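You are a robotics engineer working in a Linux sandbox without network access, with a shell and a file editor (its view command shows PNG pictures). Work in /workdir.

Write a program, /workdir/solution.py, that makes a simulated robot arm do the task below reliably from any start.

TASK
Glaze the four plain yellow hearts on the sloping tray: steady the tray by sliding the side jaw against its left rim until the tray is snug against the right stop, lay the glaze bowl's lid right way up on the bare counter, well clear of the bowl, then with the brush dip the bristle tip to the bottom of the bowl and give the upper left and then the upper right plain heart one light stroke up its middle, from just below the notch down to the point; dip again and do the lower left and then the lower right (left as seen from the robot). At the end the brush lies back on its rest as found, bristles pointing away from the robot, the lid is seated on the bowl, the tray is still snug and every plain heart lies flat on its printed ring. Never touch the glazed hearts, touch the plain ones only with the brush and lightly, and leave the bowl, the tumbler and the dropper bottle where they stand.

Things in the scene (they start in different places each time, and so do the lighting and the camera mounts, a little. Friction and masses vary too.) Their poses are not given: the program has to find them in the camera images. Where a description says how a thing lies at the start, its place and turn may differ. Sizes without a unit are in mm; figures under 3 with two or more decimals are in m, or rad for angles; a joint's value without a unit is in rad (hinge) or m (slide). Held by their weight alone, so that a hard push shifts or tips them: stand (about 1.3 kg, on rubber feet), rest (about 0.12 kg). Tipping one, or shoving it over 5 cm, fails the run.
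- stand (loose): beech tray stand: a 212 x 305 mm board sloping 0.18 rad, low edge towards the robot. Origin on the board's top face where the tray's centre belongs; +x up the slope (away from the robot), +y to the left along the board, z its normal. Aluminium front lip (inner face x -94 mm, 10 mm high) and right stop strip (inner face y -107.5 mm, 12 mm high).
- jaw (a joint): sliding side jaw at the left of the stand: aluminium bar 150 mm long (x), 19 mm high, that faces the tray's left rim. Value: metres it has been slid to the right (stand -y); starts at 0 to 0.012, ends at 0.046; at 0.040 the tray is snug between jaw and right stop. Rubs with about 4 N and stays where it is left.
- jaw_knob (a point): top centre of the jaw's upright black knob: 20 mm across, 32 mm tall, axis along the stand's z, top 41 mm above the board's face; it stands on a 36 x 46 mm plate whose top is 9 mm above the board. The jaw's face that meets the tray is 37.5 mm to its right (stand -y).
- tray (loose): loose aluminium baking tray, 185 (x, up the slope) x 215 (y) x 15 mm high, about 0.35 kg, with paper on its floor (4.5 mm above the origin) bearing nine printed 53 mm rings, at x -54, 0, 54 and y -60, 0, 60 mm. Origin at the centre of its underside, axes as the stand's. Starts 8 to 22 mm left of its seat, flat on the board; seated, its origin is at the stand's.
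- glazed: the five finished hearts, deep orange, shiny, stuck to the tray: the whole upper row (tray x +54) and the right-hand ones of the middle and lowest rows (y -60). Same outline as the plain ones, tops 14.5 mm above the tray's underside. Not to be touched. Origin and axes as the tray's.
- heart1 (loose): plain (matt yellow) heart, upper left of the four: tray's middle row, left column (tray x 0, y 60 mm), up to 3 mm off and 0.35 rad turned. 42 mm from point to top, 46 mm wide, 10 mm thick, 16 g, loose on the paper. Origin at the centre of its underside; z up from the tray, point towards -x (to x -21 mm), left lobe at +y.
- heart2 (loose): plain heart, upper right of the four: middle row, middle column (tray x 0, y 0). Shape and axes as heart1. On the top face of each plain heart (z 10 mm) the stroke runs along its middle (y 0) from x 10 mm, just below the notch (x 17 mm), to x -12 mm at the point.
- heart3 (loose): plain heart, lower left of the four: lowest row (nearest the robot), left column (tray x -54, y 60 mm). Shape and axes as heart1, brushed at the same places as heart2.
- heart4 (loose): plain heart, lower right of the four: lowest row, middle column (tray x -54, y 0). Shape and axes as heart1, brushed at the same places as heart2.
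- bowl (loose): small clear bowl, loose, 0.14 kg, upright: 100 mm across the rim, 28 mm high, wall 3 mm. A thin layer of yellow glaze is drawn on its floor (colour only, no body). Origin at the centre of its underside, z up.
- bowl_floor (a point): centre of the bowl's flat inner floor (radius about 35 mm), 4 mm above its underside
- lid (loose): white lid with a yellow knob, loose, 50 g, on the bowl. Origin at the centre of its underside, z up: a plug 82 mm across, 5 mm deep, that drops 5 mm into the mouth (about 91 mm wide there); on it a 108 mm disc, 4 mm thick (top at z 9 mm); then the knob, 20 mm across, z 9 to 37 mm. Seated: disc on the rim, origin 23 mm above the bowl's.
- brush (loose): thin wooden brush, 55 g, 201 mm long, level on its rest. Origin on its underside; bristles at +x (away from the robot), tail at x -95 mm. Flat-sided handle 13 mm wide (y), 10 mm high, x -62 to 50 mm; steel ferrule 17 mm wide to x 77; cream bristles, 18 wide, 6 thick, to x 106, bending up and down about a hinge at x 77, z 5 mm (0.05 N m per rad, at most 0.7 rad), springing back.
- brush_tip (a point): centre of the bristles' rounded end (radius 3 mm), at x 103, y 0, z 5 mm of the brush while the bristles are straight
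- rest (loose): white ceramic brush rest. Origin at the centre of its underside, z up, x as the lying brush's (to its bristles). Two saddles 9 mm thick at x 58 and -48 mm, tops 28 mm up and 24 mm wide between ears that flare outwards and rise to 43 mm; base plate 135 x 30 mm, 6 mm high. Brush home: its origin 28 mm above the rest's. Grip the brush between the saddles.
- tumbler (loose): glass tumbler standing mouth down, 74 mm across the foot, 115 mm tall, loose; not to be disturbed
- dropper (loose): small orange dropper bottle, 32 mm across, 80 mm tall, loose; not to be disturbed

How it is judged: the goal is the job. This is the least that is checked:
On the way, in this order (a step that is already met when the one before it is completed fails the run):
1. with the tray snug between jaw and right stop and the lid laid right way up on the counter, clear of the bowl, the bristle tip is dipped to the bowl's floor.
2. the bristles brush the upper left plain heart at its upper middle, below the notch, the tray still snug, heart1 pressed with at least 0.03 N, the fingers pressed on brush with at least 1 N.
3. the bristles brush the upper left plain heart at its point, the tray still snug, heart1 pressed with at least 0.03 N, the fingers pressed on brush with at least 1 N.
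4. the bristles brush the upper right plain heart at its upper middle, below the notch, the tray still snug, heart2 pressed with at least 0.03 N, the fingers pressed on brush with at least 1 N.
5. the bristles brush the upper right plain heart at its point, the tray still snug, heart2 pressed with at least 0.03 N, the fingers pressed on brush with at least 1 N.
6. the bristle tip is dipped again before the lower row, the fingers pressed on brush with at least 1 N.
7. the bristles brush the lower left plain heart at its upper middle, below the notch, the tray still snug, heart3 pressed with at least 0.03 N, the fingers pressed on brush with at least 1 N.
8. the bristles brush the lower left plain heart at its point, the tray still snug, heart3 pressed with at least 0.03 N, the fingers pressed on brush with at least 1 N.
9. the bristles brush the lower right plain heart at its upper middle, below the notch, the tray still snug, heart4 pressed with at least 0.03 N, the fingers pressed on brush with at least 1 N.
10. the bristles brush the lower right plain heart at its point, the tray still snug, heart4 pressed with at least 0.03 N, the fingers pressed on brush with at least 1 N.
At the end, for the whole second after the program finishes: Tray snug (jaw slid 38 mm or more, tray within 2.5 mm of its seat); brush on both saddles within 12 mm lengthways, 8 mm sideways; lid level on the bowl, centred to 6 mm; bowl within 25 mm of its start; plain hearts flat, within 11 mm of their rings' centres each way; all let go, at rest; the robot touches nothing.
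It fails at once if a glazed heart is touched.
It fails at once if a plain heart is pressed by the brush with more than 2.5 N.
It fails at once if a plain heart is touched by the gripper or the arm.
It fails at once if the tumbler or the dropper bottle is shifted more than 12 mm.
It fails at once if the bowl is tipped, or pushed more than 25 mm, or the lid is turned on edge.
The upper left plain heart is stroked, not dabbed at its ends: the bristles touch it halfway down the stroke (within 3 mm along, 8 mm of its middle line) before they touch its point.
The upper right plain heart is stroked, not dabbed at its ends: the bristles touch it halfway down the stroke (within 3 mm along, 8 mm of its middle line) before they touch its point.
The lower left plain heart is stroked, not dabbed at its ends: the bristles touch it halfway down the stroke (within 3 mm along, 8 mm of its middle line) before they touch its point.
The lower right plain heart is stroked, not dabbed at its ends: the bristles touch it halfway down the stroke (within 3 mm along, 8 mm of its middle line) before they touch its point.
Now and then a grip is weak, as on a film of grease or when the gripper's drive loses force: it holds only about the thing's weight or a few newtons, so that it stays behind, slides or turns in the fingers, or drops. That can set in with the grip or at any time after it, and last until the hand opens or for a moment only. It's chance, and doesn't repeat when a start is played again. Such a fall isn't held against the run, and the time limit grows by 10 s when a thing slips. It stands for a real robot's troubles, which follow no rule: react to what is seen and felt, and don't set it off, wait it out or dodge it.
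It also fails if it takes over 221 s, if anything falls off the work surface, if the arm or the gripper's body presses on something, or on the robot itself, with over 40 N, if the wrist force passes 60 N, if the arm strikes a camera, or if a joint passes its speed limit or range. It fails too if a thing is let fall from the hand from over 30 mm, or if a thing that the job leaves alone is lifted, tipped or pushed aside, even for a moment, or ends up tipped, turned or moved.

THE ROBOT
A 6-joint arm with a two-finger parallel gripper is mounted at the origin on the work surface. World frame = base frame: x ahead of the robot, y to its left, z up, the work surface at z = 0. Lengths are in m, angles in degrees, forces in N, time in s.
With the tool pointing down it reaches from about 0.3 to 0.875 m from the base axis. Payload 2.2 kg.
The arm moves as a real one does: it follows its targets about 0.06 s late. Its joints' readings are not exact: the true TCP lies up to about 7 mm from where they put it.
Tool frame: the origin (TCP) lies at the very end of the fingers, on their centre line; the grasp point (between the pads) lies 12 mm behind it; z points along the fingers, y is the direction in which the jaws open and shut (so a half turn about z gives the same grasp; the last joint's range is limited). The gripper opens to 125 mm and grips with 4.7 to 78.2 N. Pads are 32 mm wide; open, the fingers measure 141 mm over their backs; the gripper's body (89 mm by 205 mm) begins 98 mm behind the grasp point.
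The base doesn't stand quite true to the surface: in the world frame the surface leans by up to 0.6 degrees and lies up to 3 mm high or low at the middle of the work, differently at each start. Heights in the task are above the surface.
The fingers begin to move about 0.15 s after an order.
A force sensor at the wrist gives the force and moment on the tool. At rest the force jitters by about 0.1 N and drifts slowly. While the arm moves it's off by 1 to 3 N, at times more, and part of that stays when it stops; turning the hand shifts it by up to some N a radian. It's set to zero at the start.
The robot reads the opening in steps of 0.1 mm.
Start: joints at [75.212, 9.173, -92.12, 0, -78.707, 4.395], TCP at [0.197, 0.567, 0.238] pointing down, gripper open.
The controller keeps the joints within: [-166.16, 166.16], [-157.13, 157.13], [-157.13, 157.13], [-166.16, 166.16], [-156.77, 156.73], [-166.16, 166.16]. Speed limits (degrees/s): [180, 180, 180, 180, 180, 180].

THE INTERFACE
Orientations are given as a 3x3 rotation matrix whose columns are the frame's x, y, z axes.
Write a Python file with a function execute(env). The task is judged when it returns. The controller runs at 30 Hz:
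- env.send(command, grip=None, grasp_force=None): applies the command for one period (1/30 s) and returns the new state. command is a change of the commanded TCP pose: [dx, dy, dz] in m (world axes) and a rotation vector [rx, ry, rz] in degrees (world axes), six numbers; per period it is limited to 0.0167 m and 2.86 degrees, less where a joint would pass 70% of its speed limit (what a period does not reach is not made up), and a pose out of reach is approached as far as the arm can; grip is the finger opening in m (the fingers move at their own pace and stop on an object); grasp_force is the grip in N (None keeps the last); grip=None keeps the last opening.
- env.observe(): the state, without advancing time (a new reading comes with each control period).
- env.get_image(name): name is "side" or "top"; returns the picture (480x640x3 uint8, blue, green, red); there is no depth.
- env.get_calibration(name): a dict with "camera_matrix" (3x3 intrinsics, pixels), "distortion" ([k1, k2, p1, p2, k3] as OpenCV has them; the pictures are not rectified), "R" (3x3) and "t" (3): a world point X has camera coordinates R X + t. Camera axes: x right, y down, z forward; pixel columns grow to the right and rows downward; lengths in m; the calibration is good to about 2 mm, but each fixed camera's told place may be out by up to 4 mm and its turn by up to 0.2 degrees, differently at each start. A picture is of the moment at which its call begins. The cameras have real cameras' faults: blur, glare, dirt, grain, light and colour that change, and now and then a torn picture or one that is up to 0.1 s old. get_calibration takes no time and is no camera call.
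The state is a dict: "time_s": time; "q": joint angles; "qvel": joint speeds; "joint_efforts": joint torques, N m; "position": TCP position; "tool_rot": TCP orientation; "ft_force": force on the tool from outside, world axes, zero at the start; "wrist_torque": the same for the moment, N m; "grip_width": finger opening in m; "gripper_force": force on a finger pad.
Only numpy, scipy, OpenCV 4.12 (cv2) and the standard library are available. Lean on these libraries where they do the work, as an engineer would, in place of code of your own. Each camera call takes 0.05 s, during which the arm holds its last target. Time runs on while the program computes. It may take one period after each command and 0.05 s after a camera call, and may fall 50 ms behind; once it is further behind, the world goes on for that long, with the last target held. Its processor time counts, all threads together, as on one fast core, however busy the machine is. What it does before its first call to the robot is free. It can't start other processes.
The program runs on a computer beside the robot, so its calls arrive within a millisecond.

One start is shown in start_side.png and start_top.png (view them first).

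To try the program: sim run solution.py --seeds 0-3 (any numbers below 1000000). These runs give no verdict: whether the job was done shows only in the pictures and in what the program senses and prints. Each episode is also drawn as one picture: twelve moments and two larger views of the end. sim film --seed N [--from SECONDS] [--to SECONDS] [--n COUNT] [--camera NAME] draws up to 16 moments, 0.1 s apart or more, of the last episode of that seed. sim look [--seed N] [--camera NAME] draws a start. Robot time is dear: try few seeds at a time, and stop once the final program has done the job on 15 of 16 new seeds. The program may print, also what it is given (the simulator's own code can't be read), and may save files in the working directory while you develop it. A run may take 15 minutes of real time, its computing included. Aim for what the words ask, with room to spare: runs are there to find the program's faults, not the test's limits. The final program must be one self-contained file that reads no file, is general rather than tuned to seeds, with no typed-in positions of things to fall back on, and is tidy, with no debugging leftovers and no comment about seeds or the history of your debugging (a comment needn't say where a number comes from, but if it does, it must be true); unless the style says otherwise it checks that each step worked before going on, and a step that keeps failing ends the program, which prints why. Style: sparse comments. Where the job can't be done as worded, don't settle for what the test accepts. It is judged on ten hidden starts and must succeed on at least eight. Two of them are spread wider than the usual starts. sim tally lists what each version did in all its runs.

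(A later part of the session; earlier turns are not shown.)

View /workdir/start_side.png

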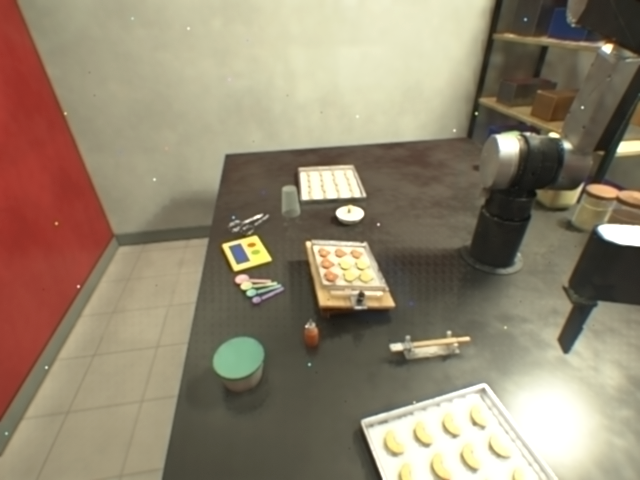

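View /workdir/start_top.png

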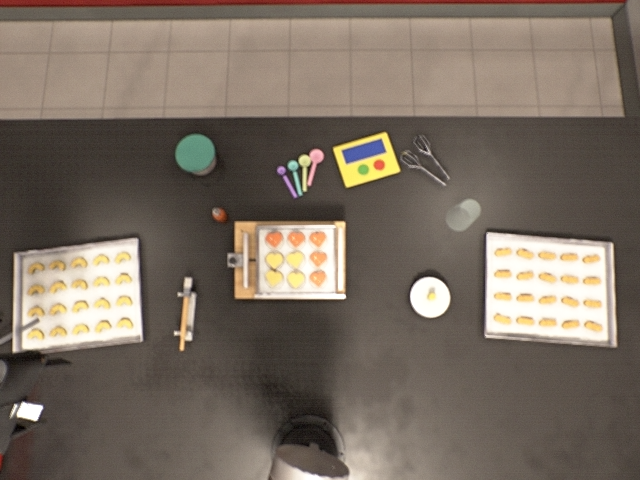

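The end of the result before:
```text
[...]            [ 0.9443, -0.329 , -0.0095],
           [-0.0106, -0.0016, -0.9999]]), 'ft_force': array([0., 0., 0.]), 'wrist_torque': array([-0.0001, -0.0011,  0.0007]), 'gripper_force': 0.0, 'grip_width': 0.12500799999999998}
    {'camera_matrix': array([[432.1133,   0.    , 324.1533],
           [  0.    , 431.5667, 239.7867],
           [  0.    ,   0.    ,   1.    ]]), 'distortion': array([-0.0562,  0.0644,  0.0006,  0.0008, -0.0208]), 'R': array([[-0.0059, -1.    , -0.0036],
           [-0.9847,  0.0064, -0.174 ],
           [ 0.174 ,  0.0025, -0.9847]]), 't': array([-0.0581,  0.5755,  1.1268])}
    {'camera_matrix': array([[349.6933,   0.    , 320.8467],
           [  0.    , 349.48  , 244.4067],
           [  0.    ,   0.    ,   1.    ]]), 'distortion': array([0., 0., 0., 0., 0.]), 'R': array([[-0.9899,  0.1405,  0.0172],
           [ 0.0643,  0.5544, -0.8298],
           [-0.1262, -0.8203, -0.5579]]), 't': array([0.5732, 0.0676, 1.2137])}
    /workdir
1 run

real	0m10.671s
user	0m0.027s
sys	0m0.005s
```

```bash
cd /workdir; rm data/*; cat > probe.py <<'E'
import numpy as np, cv2, pickle, time
def execute(env):
    s=env.observe()
    d={'s':s}
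    for n in ('top','side'):
        d[n+'_cal']=env.get_calibration(n)
        d[n]=[env.get_image(n) for i in range(8)]
    f='/workdir/data/p_%d.pkl'%(time.time()*1000);print(f, s['position'],s['q'])
    pickle.dump(d,open(f,'wb'))
E
time sim run probe.py --seeds 0-11 | tee log0; ls data pics
```

```text
seed 0: ran (2.1 s)
  peaks (forces smoothed over 0.04 s; joint_speed as a share of its limit): {'wrist_N': 0.11, 'joint_speed': 0.0}
  printed:
    /workdir/data/p_1799214692438.pkl [0.19483548 0.56186031 0.23284408] [ 75.21472145   9.17469314 -92.71112614   0.14119394 -78.71508133
       4.3943923 ]
seed 1: ran (2.1 s)
  peaks (forces smoothed over 0.04 s; joint_speed as a share of its limit): {'wrist_N': 0.8, 'joint_speed': 0.0}
  printed:
    /workdir/data/p_1799214701905.pkl [0.19468416 0.56156093 0.22940372] [ 75.22202242   9.5241456  -92.69194389   0.14037257 -78.69213367
       4.39456569]
seed 2: ran (2.1 s)
  peaks (forces smoothed over 0.04 s; joint_speed as a share of its limit): {'wrist_N': 0.15, 'joint_speed': 0.0}
  printed:
    /workdir/data/p_1799214700734.pkl [0.1961227  0.56674834 0.23827912] [ 75.21433003   9.1741551  -92.12530103   0.14221204 -78.72795047
       4.39459507]
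seed 3: ran (2.1 s)
  peaks (forces smoothed over 0.04 s; joint_speed as a share of its limit): {'wrist_N': 0.14, 'joint_speed': 0.0}
  printed:
    /workdir/data/p_1799214700197.pkl [0.19608369 0.56621068 0.23446812] [ 75.20878196   9.54034294 -92.12492344   0.13604074 -78.709102
       4.39446369]
seed 4: ran (2.1 s)
  peaks (forces smoothed over 0.04 s; joint_speed as a share of its limit): {'wrist_N': 0.9, 'joint_speed': 0.0}
  printed:
    /workdir/data/p_1799214703761.pkl [0.19469963 0.56155324 0.22940546] [ 75.22045063   9.52392895 -92.69201306   0.14027448 -78.6924367
       4.39449403]
seed 5: ran (2.1 s)
  peaks (forces smoothed over 0.04 s; joint_speed as a share of its limit): {'wrist_N': 0.12, 'joint_speed': 0.0}
  printed:
    /workdir/data/p_1799214712458.pkl [0.19487618 0.5620215  0.23284731] [ 75.21484679   9.1746888  -92.71059104   0.14127765 -78.69157097
       4.3944418 ]
seed 6: ran (2.1 s)
  peaks (forces smoothed over 0.04 s; joint_speed as a share of its limit): {'wrist_N': 0.15, 'joint_speed': 0.0}
  printed:
    /workdir/data/p_1799214713038.pkl [0.19606152 0.56689905 0.23827331] [ 75.219858     9.17407509 -92.12534646   0.14814537 -78.70941714
       4.39463006]
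seed 7: ran (2.1 s)
  peaks (forces smoothed over 0.04 s; joint_speed as a share of its limit): {'wrist_N': 0.12, 'joint_speed': 0.0}
  printed:
    /workdir/data/p_1799214715277.pkl [0.19493532 0.56200798 0.23285239] [ 75.21160343   9.17476671 -92.71040384   0.13726148 -78.69125366
       4.39445041]
seed 8: ran (2.1 s)
  peaks (forces smoothed over 0.04 s; joint_speed as a share of its limit): {'wrist_N': 0.81, 'joint_speed': 0.0}
  printed:
    /workdir/data/p_1799214716395.pkl [0.19473289 0.56154991 0.22940377] [ 75.21890952   9.52450388 -92.69182752   0.13774023 -78.69165537
       4.39459534]
seed 9: ran (2.1 s)
  peaks (forces smoothed over 0.04 s; joint_speed as a share of its limit): {'wrist_N': 0.16, 'joint_speed': 0.0}
  printed:
    /workdir/data/p_1799214724152.pkl [0.19602911 0.56676106 0.23827514] [ 75.21974723   9.17405436 -92.1252245    0.14773235 -78.7302116
       4.39458818]
seed 10: ran (2.1 s)
  peaks (forces smoothed over 0.04 s; joint_speed as a share of its limit): {'wrist_N': 0.83, 'joint_speed': 0.0}
  printed:
    /workdir/data/p_1799214725806.pkl [0.1946936  0.56157948 0.22939113] [ 75.22108576   9.52612842 -92.69096391   0.14115982 -78.68975056
       4.39444847]
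seed 11: ran (2.1 s)
  peaks (forces smoothed over 0.04 s; joint_speed as a share of its limit): {'wrist_N': 0.15, 'joint_speed': 0.0}
  printed:
    /workdir/data/p_1799214726682.pkl [0.19601794 0.56623005 0.23449558] [ 75.21272015   9.53724919 -92.12498841   0.14011412 -78.70988462
       4.39459483]
12 run
data:
p_1799214692438.pkl
p_1799214700197.pkl
p_1799214700734.pkl
p_1799214701905.pkl
p_1799214703761.pkl
p_1799214712458.pkl
p_1799214713038.pkl
p_1799214715277.pkl
p_1799214716395.pkl
p_1799214724152.pkl
p_1799214725806.pkl
p_1799214726682.pkl

pics:

real	0m37.734s
user	0m0.038s
sys	0m0.000s
```

```bash
cd /workdir; cat > ren.py <<'E'
import re,sys,os
t=open(sys.argv[1]).read()
for m in re.finditer(r'seed (\d+):.*?(/workdir/data/p_\d+\.pkl)',t,re.S):
    os.rename(m[2],f'/workdir/data/s{m[1]}.pkl')
E
python3 ren.py log0; cat > v.py <<'E'
import pickle,numpy as np,cv2
np.set_printoptions(precision=4,suppress=True)
T=[];S=[]
for i in range(12):
    d=pickle.load(open(f'data/s{i}.pkl','rb'))
    T.append(np.median(d['top'],0).astype(np.uint8)); S.append(np.median(d['side'],0).astype(np.uint8))
    for n in ('top','side'):
        c=d[n+'_cal'];print(i,n,-c['R'].T@c['t'],c['camera_matrix'][0,0],c['distortion'])
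for nm,A in (('top',T),('side',S)):
  for k in range(2):
    cv2.imwrite(f'pics/{nm}{k}.png',np.vstack([np.hstack(A[k*6+j*3:k*6+j*3+3]) for j in range(2)]))
E
python3 v.py
```

View /workdir/pics/top0.png

View /workdir/pics/top1.png

View /workdir/pics/side0.png

```text
0 top [ 0.3703 -0.0647  1.2095] 432.1133333333333 [-0.0562  0.0644  0.0006  0.0008 -0.0208]
0 side [0.7162 0.8775 0.7233] 349.69333333333327 [0. 0. 0. 0. 0.]
1 top [ 0.3652 -0.0475  1.231 ] 432.1133333333333 [-0.0562  0.0644  0.0006  0.0008 -0.0208]
1 side [0.7216 0.8965 0.7277] 349.69333333333327 [0. 0. 0. 0. 0.]
2 top [ 0.3626 -0.0388  1.2317] 432.1133333333333 [-0.0562  0.0644  0.0006  0.0008 -0.0208]
2 side [0.7099 0.8935 0.7573] 349.69333333333327 [0. 0. 0. 0. 0.]
3 top [ 0.3658 -0.0507  1.2297] 432.1133333333333 [-0.0562  0.0644  0.0006  0.0008 -0.0208]
3 side [0.6885 0.9014 0.7169] 349.69333333333327 [0. 0. 0. 0. 0.]
4 top [ 0.363  -0.0588  1.238 ] 432.1133333333333 [-0.0562  0.0644  0.0006  0.0008 -0.0208]
4 side [0.7356 0.8709 0.7445] 349.69333333333327 [0. 0. 0. 0. 0.]
5 top [ 0.3642 -0.0461  1.2201] 432.1133333333333 [-0.0562  0.0644  0.0006  0.0008 -0.0208]
5 side [0.6998 0.8866 0.7412] 349.69333333333327 [0. 0. 0. 0. 0.]
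6 top [ 0.4007 -0.0643  1.2254] 432.1133333333333 [-0.0562  0.0644  0.0006  0.0008 -0.0208]
6 side [0.7222 0.8789 0.7301] 349.69333333333327 [0. 0. 0. 0. 0.]
7 top [ 0.3467 -0.0664  1.2133] 432.1133333333333 [-0.0562  0.0644  0.0006  0.0008 -0.0208]
7 side [0.6946 0.8701 0.7442] 349.69333333333327 [0. 0. 0. 0. 0.]
8 top [ 0.3903 -0.0371  1.224 ] 432.1133333333333 [-0.0562  0.0644  0.0006  0.0008 -0.0208]
8 side [0.7338 0.8849 0.7511] 349.69333333333327 [0. 0. 0. 0. 0.]
9 top [ 0.3714 -0.0449  1.2338] 432.1133333333333 [-0.0562  0.0644  0.0006  0.0008 -0.0208]
9 side [0.7345 0.9    0.7335] 349.69333333333327 [0. 0. 0. 0. 0.]
10 top [ 0.3991 -0.0607  1.242 ] 432.1133333333333 [-0.0562  0.0644  0.0006  0.0008 -0.0208]
10 side [0.7384 0.8958 0.7571] 349.69333333333327 [0. 0. 0. 0. 0.]
11 top [ 0.3573 -0.0515  1.2358] 432.1133333333333 [-0.0562  0.0644  0.0006  0.0008 -0.0208]
11 side [0.7191 0.8821 0.7507] 349.69333333333327 [0. 0. 0. 0. 0.]
```

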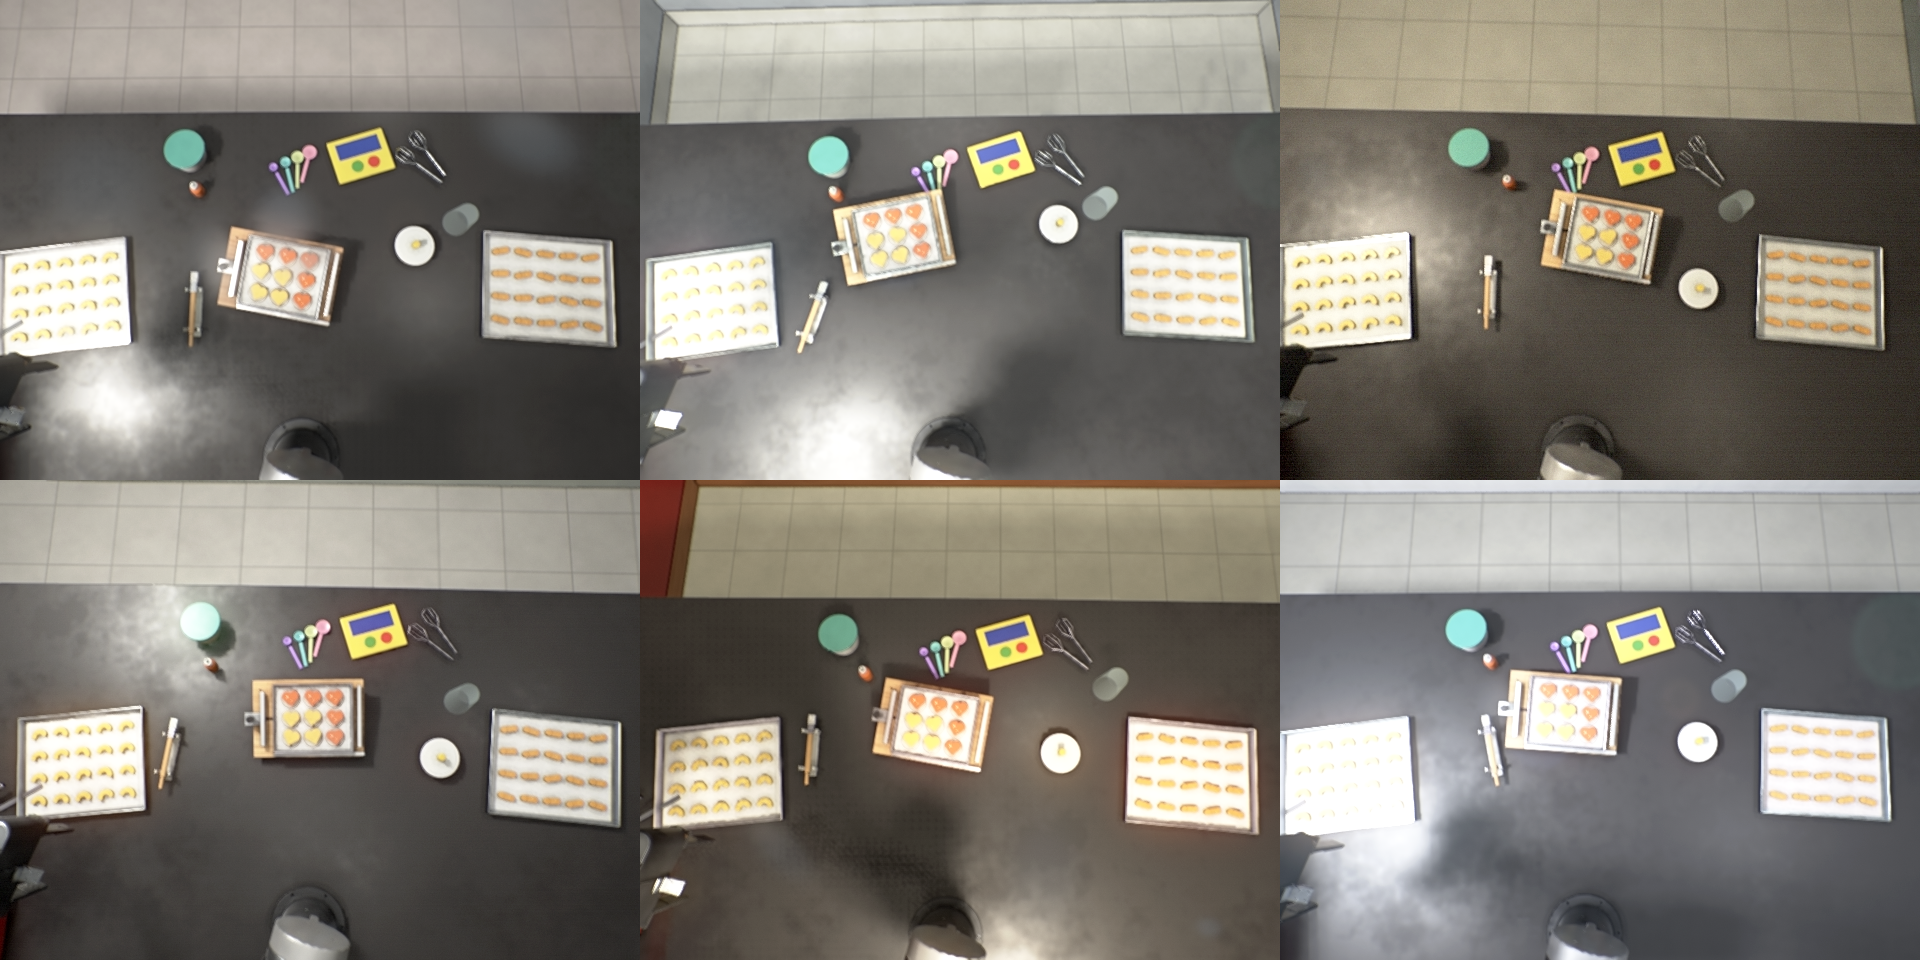

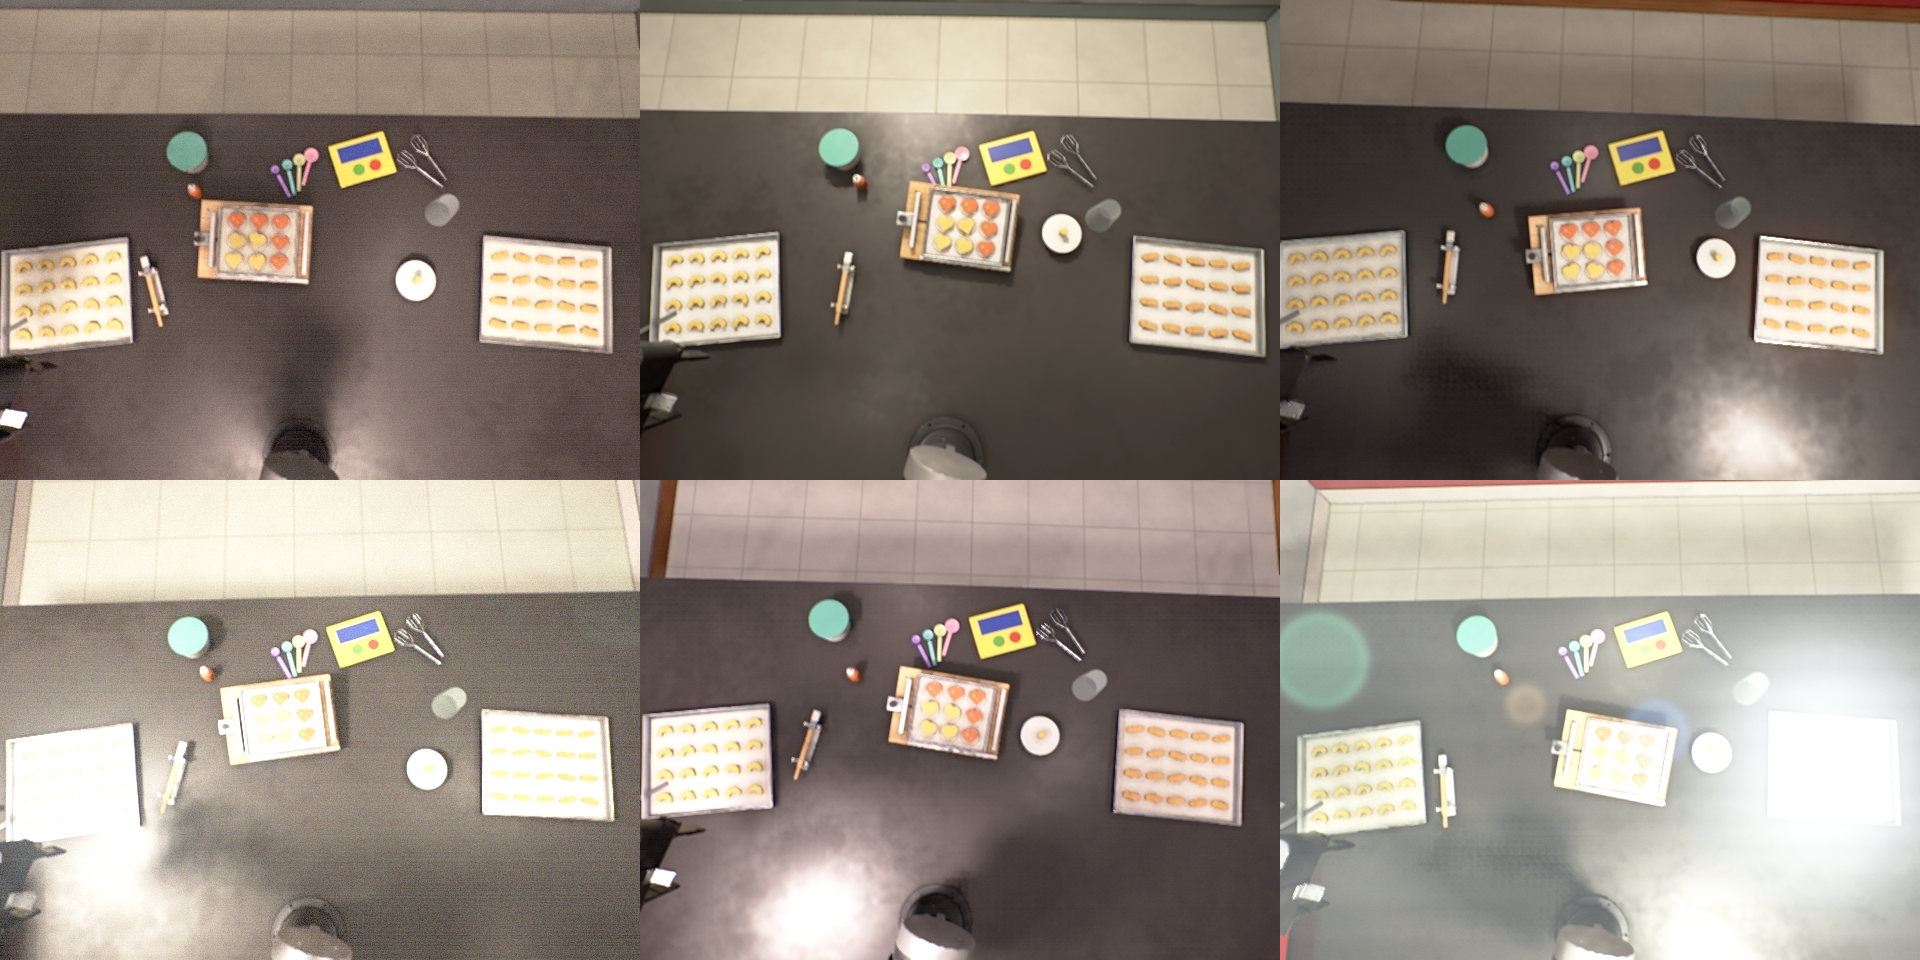

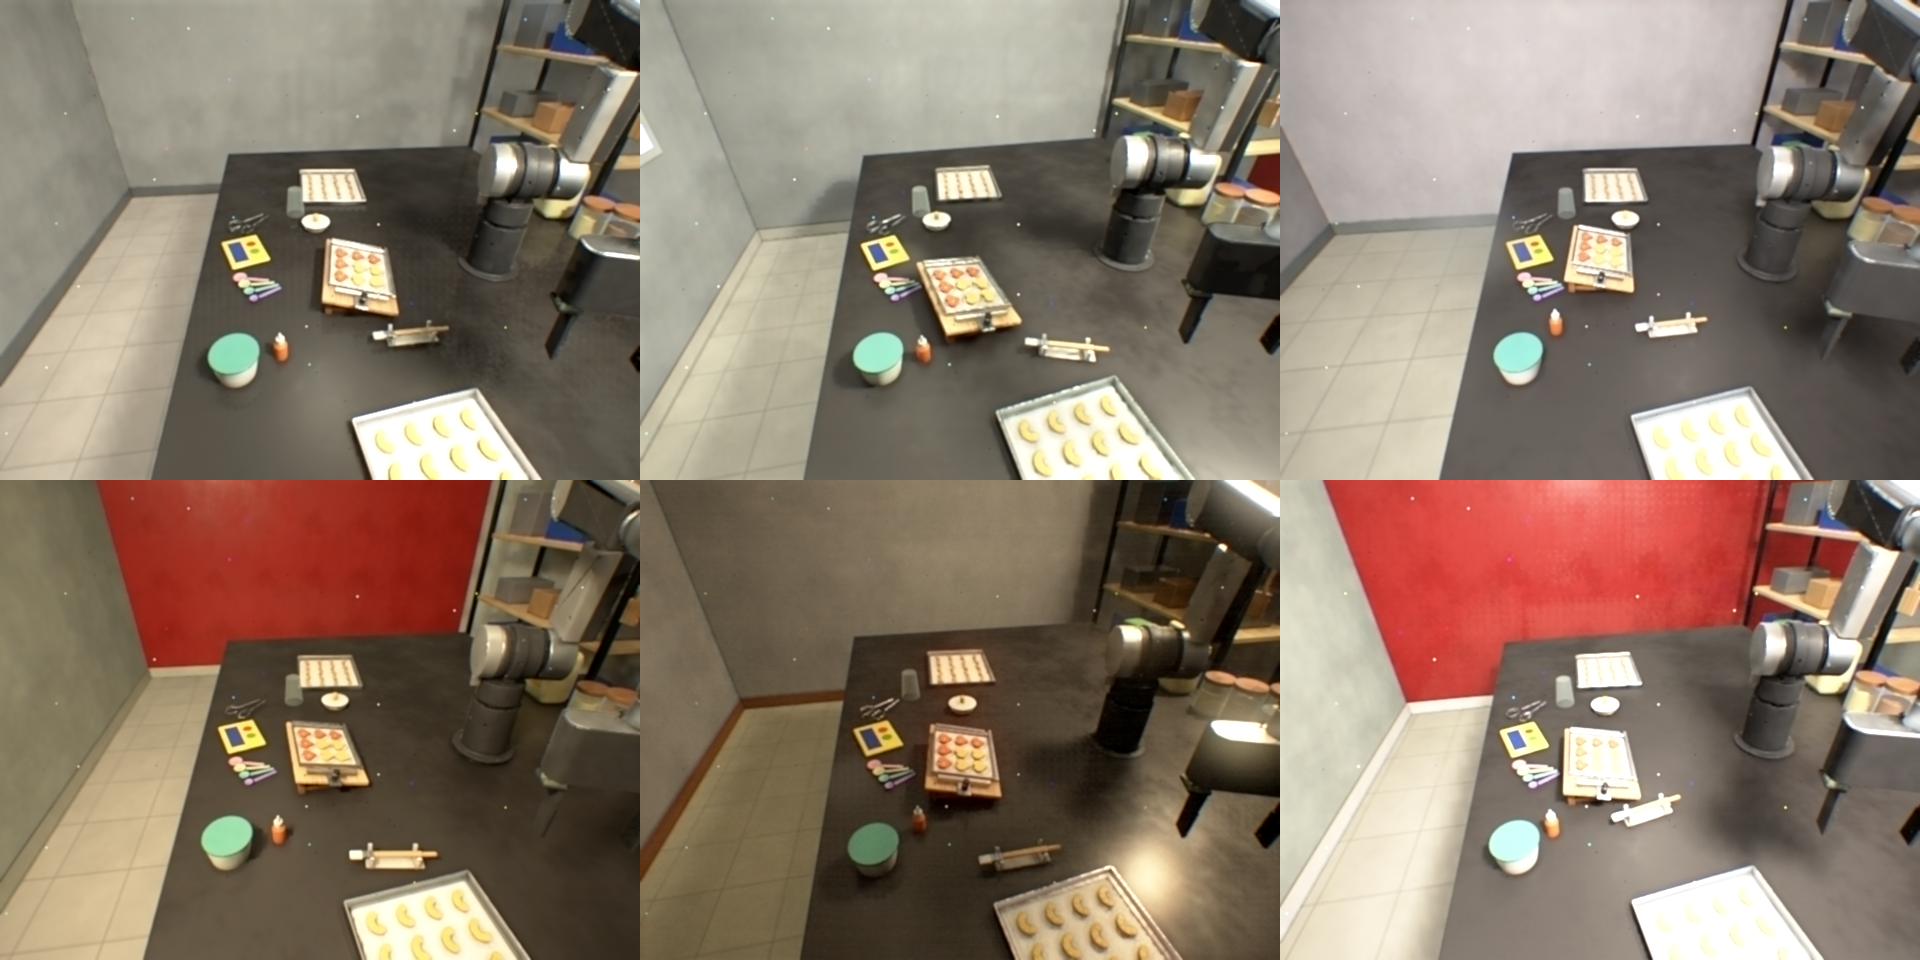

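```bash
cd /workdir; cat > v2.py <<'E'
import pickle,numpy as np,cv2
def ld(i,n): 
    d=pickle.load(open(f'data/s{i}.pkl','rb'));return np.mean(d[n],0).astype(np.uint8)
z=lambda im,x0,y0,w,h,k:cv2.resize(im[y0:y0+h,x0:x0+w],None,fx=k,fy=k,interpolation=cv2.INTER_CUBIC)
cv2.imwrite('pics/a.png',np.vstack([z(ld(3,'top'),140,160,340,160,5),z(ld(9,'top'),140,180,340,160,5)]))
cv2.imwrite('pics/b.png',np.vstack([np.hstack([z(ld(i,'side'),260,190,220,200,4) for i in r]) for r in ((3,1),(9,11))]))
d=pickle.load(open(f'data/s9.pkl','rb'))
cv2.imwrite('pics/c.png',np.vstack([np.hstack([z(d['top'][i*2+j],140,180,340,160,2.5) for j in range(2)]) for i in range(4)]))
E
python3 v2.py
```

View /workdir/pics/a.png

View /workdir/pics/b.png

View /workdir/pics/c.png

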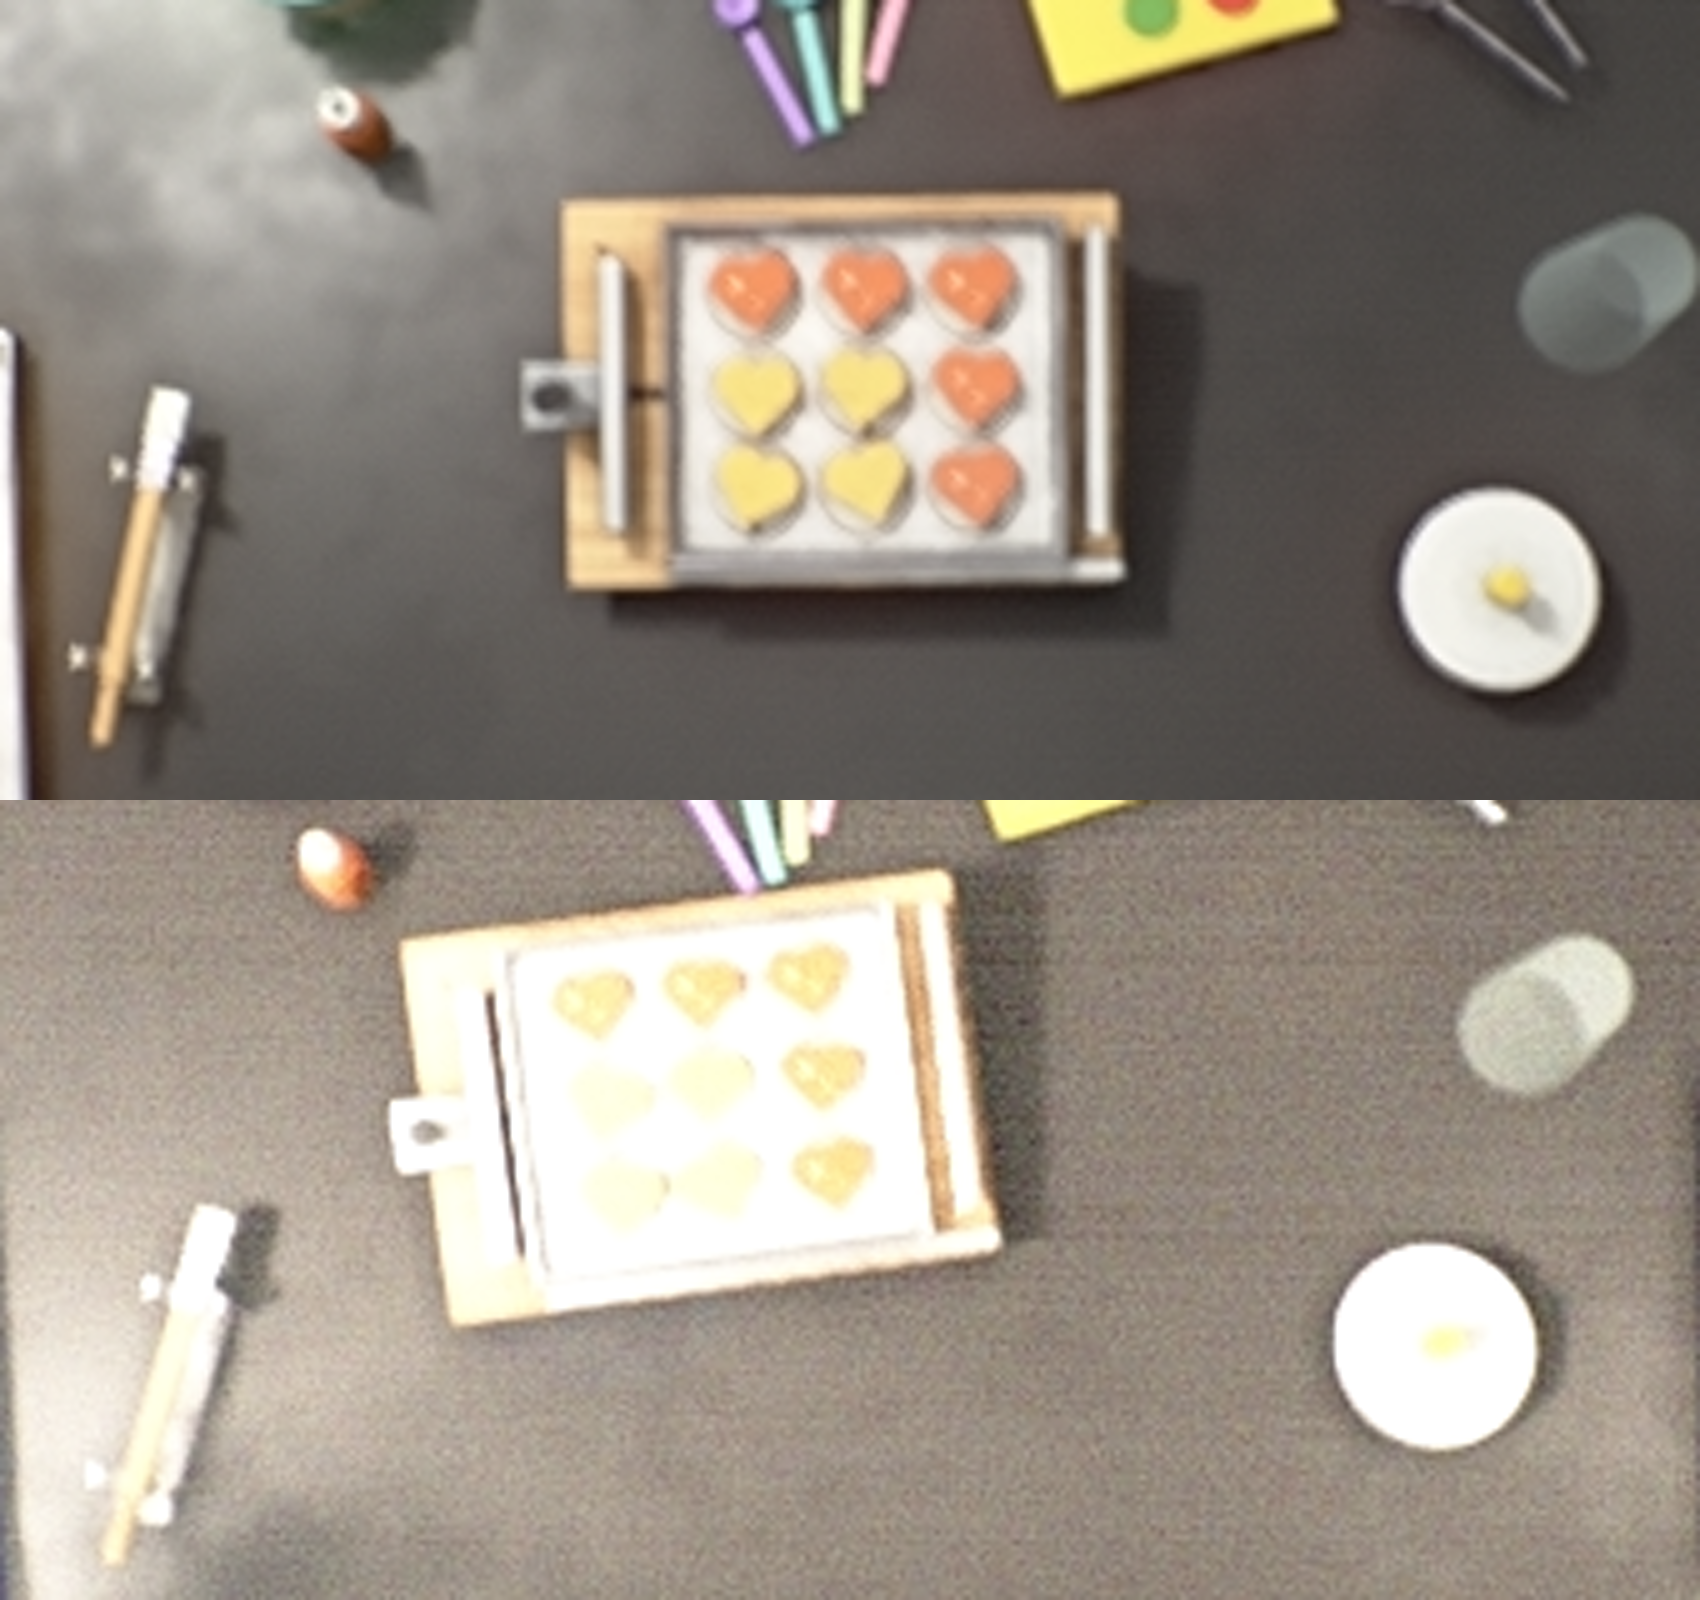

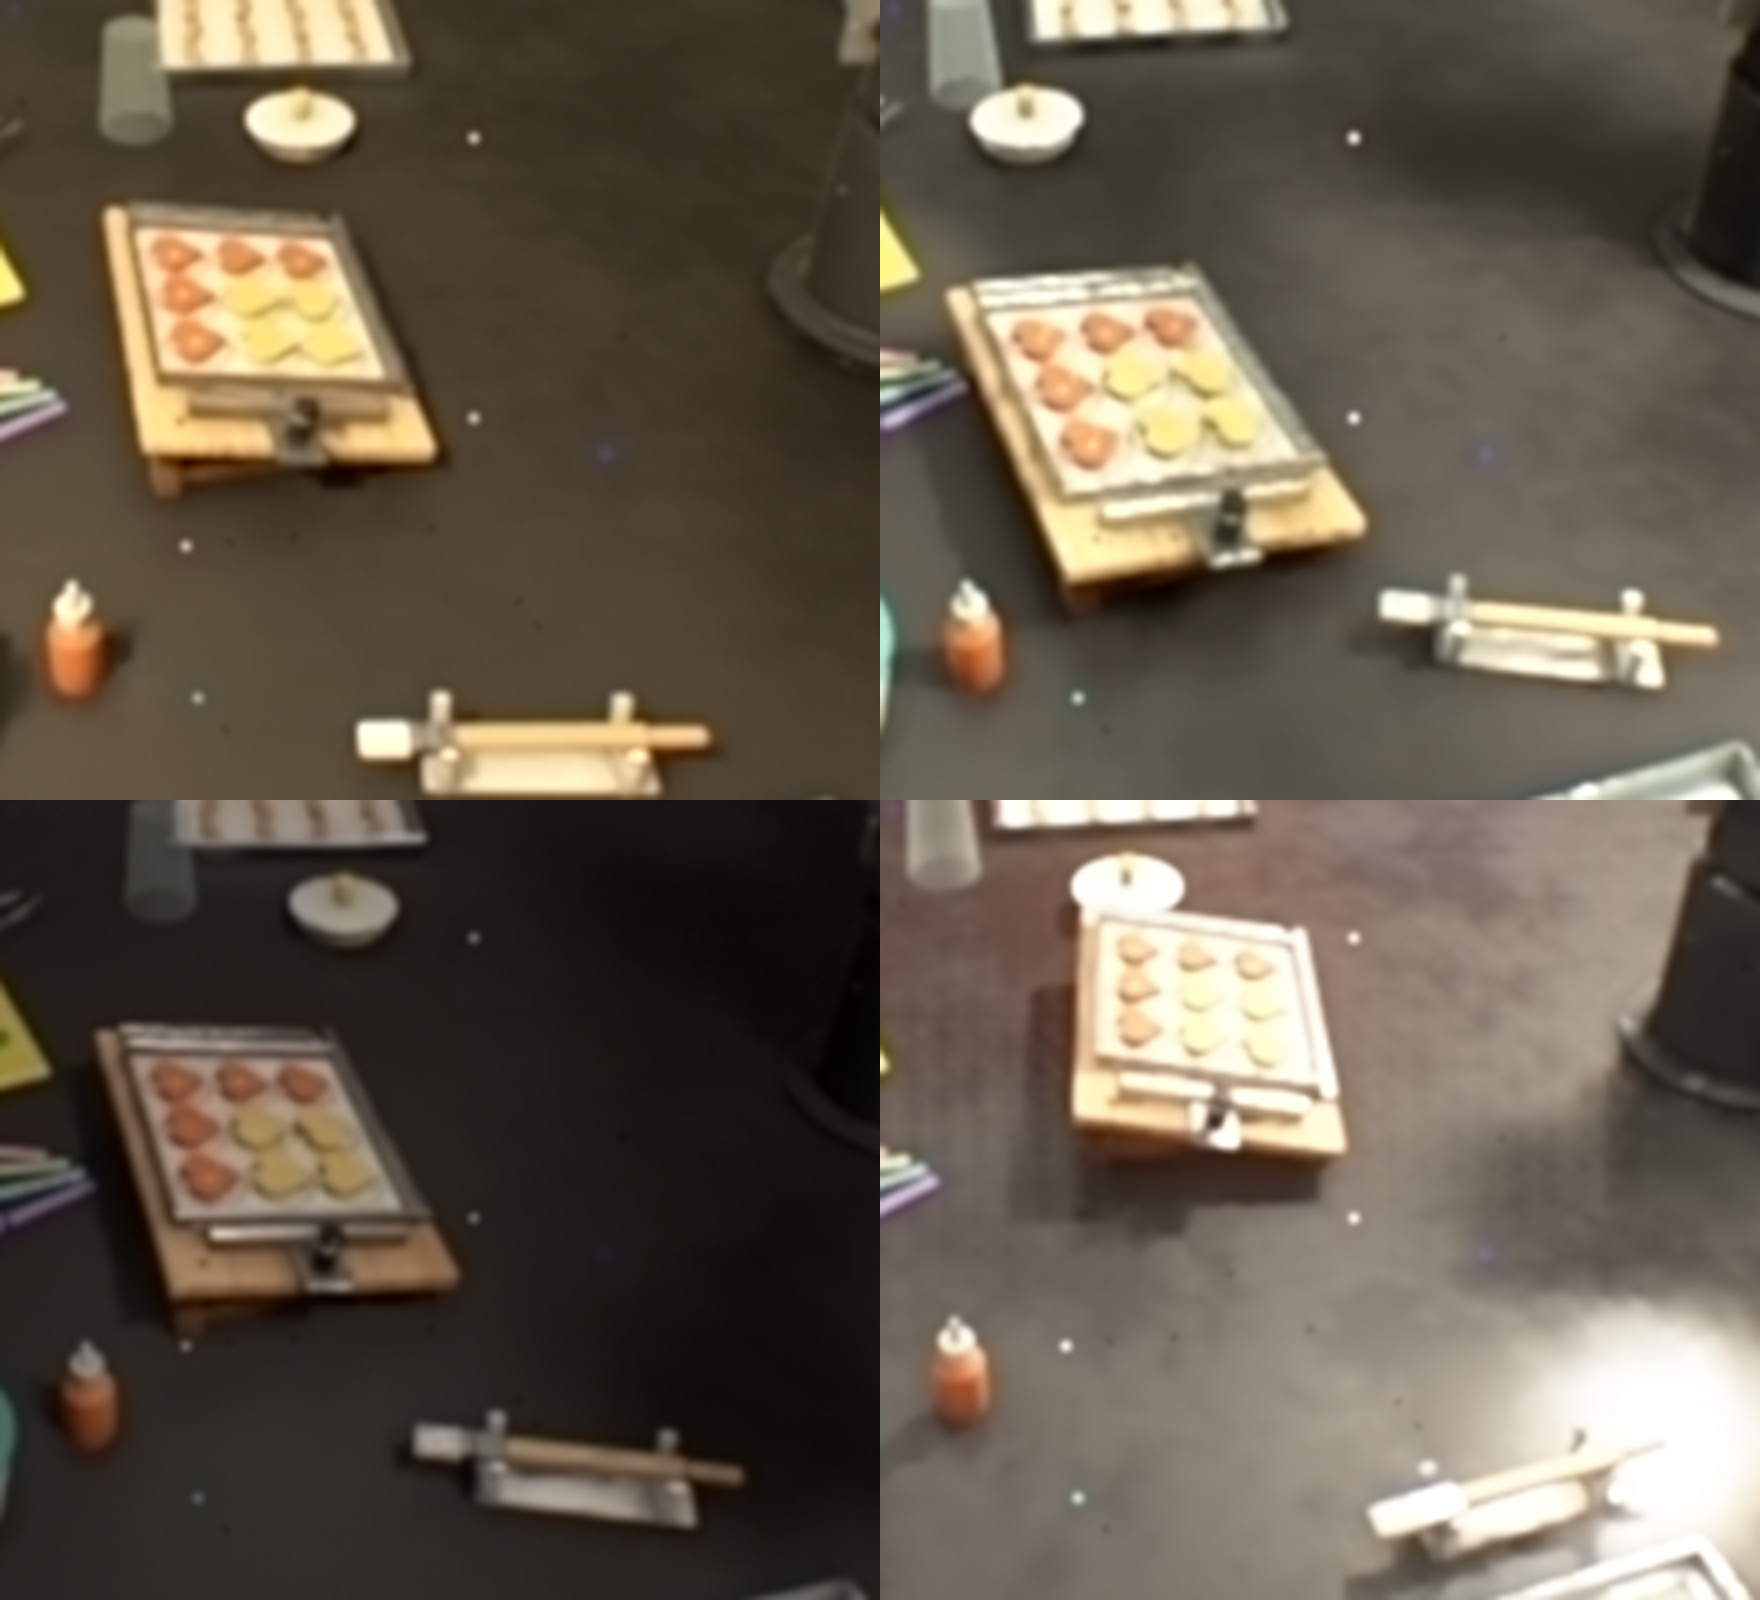

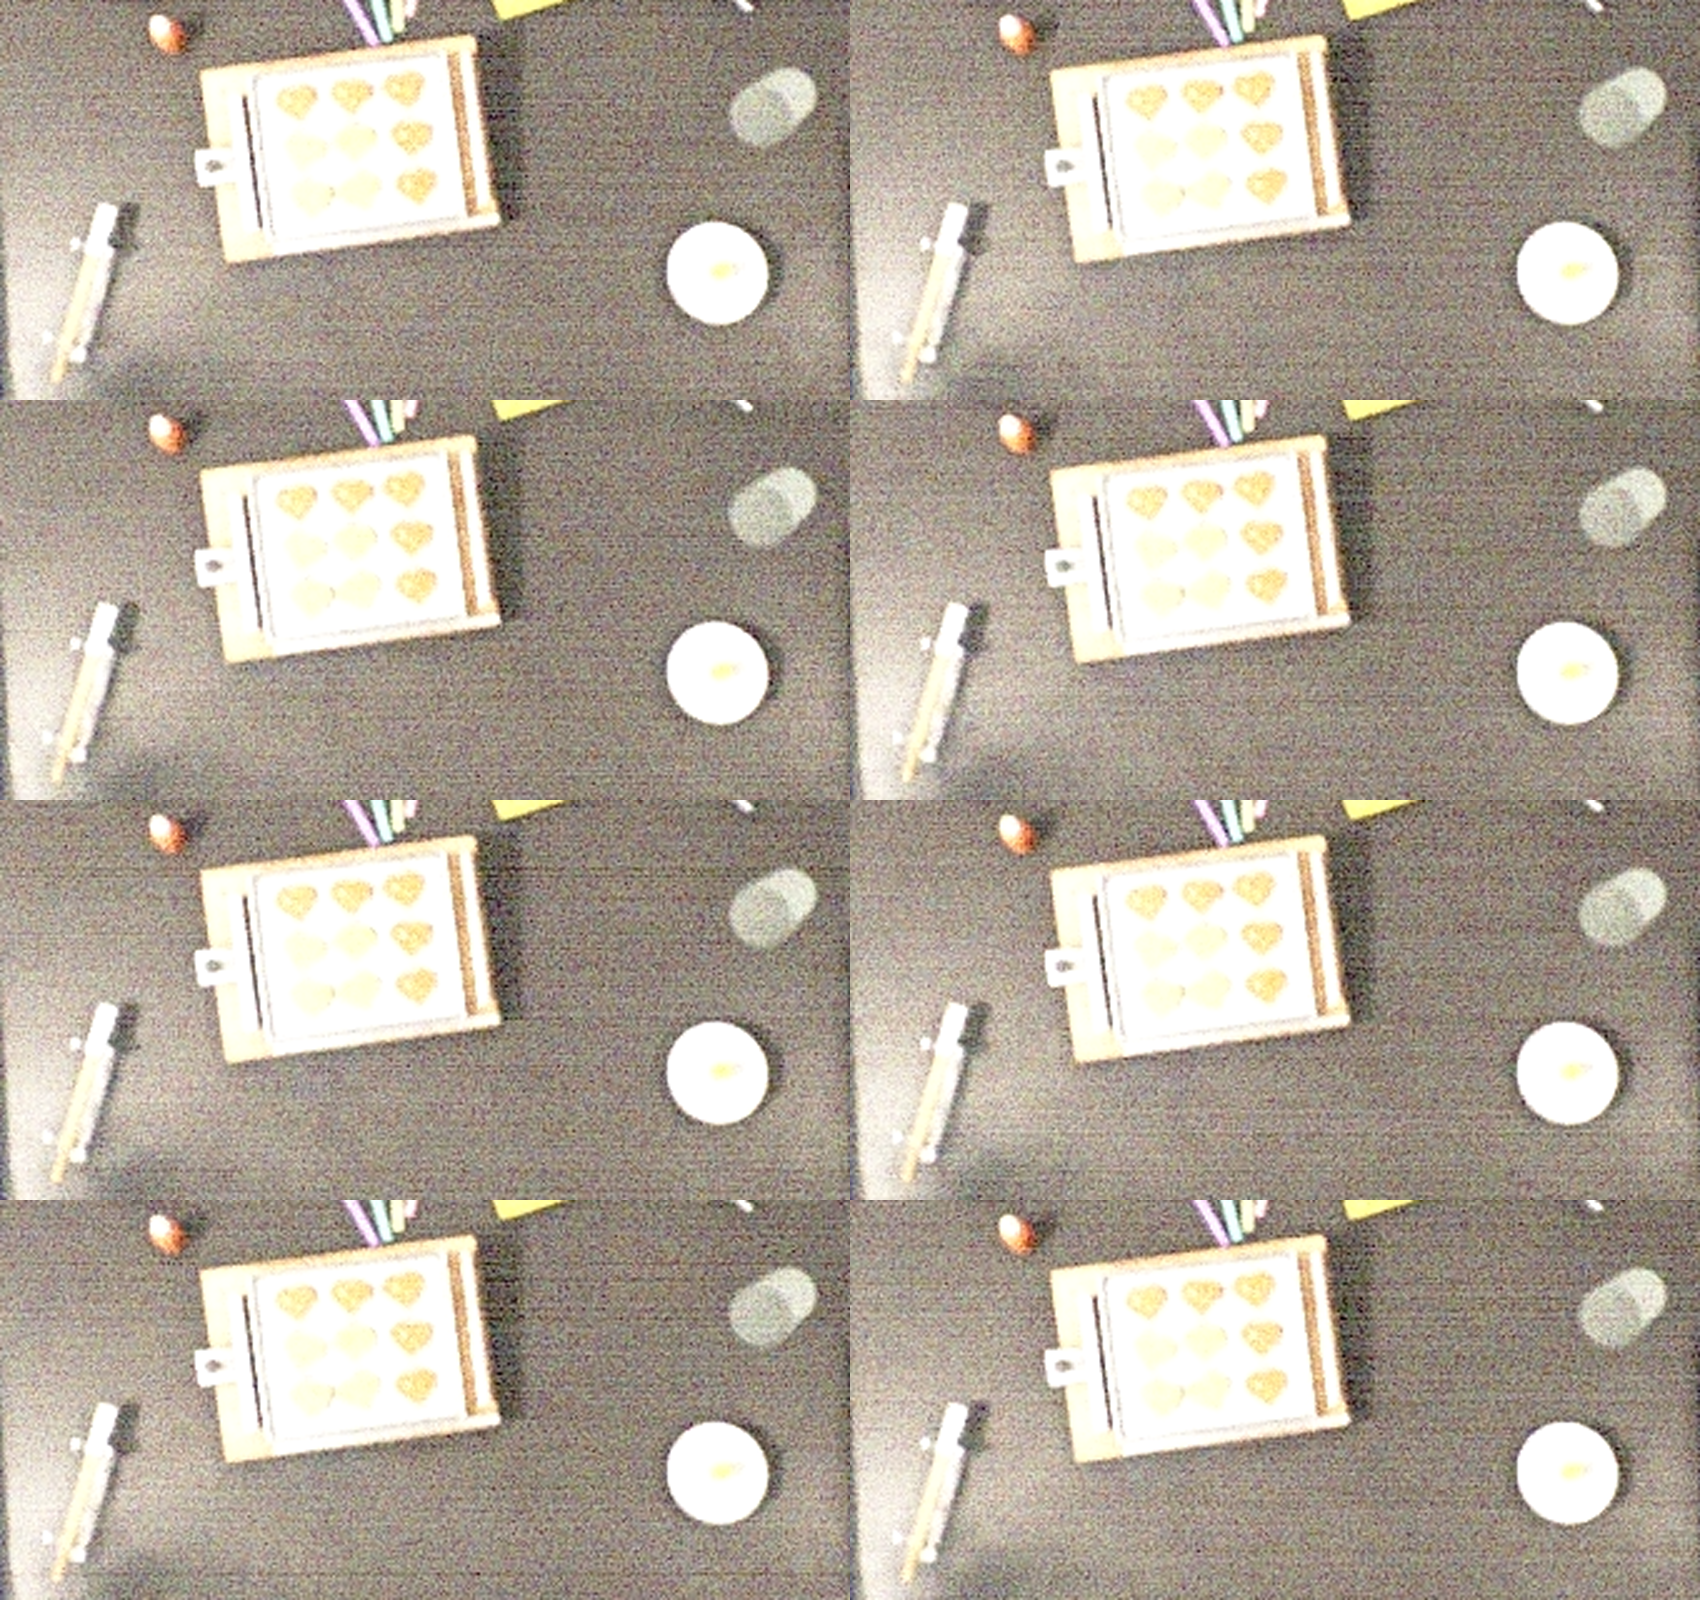

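```bash
cd /workdir; cat > probe2.py <<'E'
import numpy as np, cv2, pickle, time
from scipy.spatial.transform import Rotation as Ro
def execute(env):
    s=env.observe(); L=[]; I=[]
    st={'p':s['position'].copy(),'R':s['tool_rot'].copy()}
    def step(p,R,g=None,tag=''):
        s=env.send(np.r_[p-st['p'],Ro.from_matrix(R@st['R'].T).as_rotvec(degrees=True)],grip=g)
        st['p']=p;st['R']=R; s=dict(s);s['cp']=p;s['cR']=R;s['tag']=tag;L.append(s)
    def move(p,R,T,g=None,tag='',lin=False):
        p0,R0=st['p'],st['R'];rv=Ro.from_matrix(R@R0.T).as_rotvec();n=int(T*30)
        for i in range(1,n+1):
            u=i/n
            if not lin:u=u*u*(3-2*u)
            step(p0+(np.array(p)-p0)*u,Ro.from_rotvec(rv*u).as_matrix()@R0,g,tag)
    def hold(T): move(st['p'],st['R'],T,tag='hold')
    def pic(): I.append((len(L),[env.get_image('top') for _ in range(3)],[env.get_image('side') for _ in range(3)]))
    D=np.diag([1.,-1,-1]); ry=lambda a:Ro.from_euler('y',a,degrees=True).as_matrix()@D
    hold(1)
    move([.45,.05,.2],D,3,g=0.0);hold(1.5);pic()
    move([.45,.05,.18],D,2,lin=True);hold(1)
    move([.45,.05,.17],D,2.5,lin=True);hold(1)
    for k in range(4): move(st['p']-[0,0,.002],D,.1);hold(.5)
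    move([.45,.05,.18],D,2,lin=True);hold(1)
    move([.42,.05,.18],D,2,lin=True);hold(1)
    move([.45,.05,.18],D,2,lin=True);hold(1)
    move([.45,.02,.18],D,2,lin=True);hold(1)
    move([.42,.3,.15],ry(-35),2.5);hold(1);pic()
    move([.42,-.3,.15],ry(10),3);hold(1);pic()
    move([.35,0,.10],ry(0),3);hold(1);pic()
    pickle.dump((L,I),open('/workdir/data/m_%d.pkl'%(time.time()*1000),'wb'))
E
time sim run probe2.py --seeds 1-2; ls data pics; python3 -c "import matplotlib"
```

```text
seed 1: ran (40.4 s)
  peaks (forces smoothed over 0.04 s; joint_speed as a share of its limit): {'wrist_N': 1.11, 'joint_speed': 0.43}
seed 2: ran (40.4 s)
  peaks (forces smoothed over 0.04 s; joint_speed as a share of its limit): {'wrist_N': 0.97, 'joint_speed': 0.43}
seed 1 drawn, picture: /workdir/pics/film_15_1.png
seed 2 drawn, picture: /workdir/pics/film_15_2.png
2 run
data:
m_1799214895429.pkl
m_1799214896330.pkl
s0.pkl
s1.pkl
s10.pkl
s11.pkl
s2.pkl
s3.pkl
s4.pkl
s5.pkl
s6.pkl
s7.pkl
s8.pkl
s9.pkl

pics:
a.png
b.png
c.png
film_15_1.png
film_15_2.png
side0.png
side1.png
top0.png
top1.png

real	0m46.113s
user	0m0.021s
sys	0m0.021s
Traceback (most recent call last):
  File "<string>", line 1, in <module>
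    import matplotlib
ModuleNotFoundError: No module named 'matplotlib'
```

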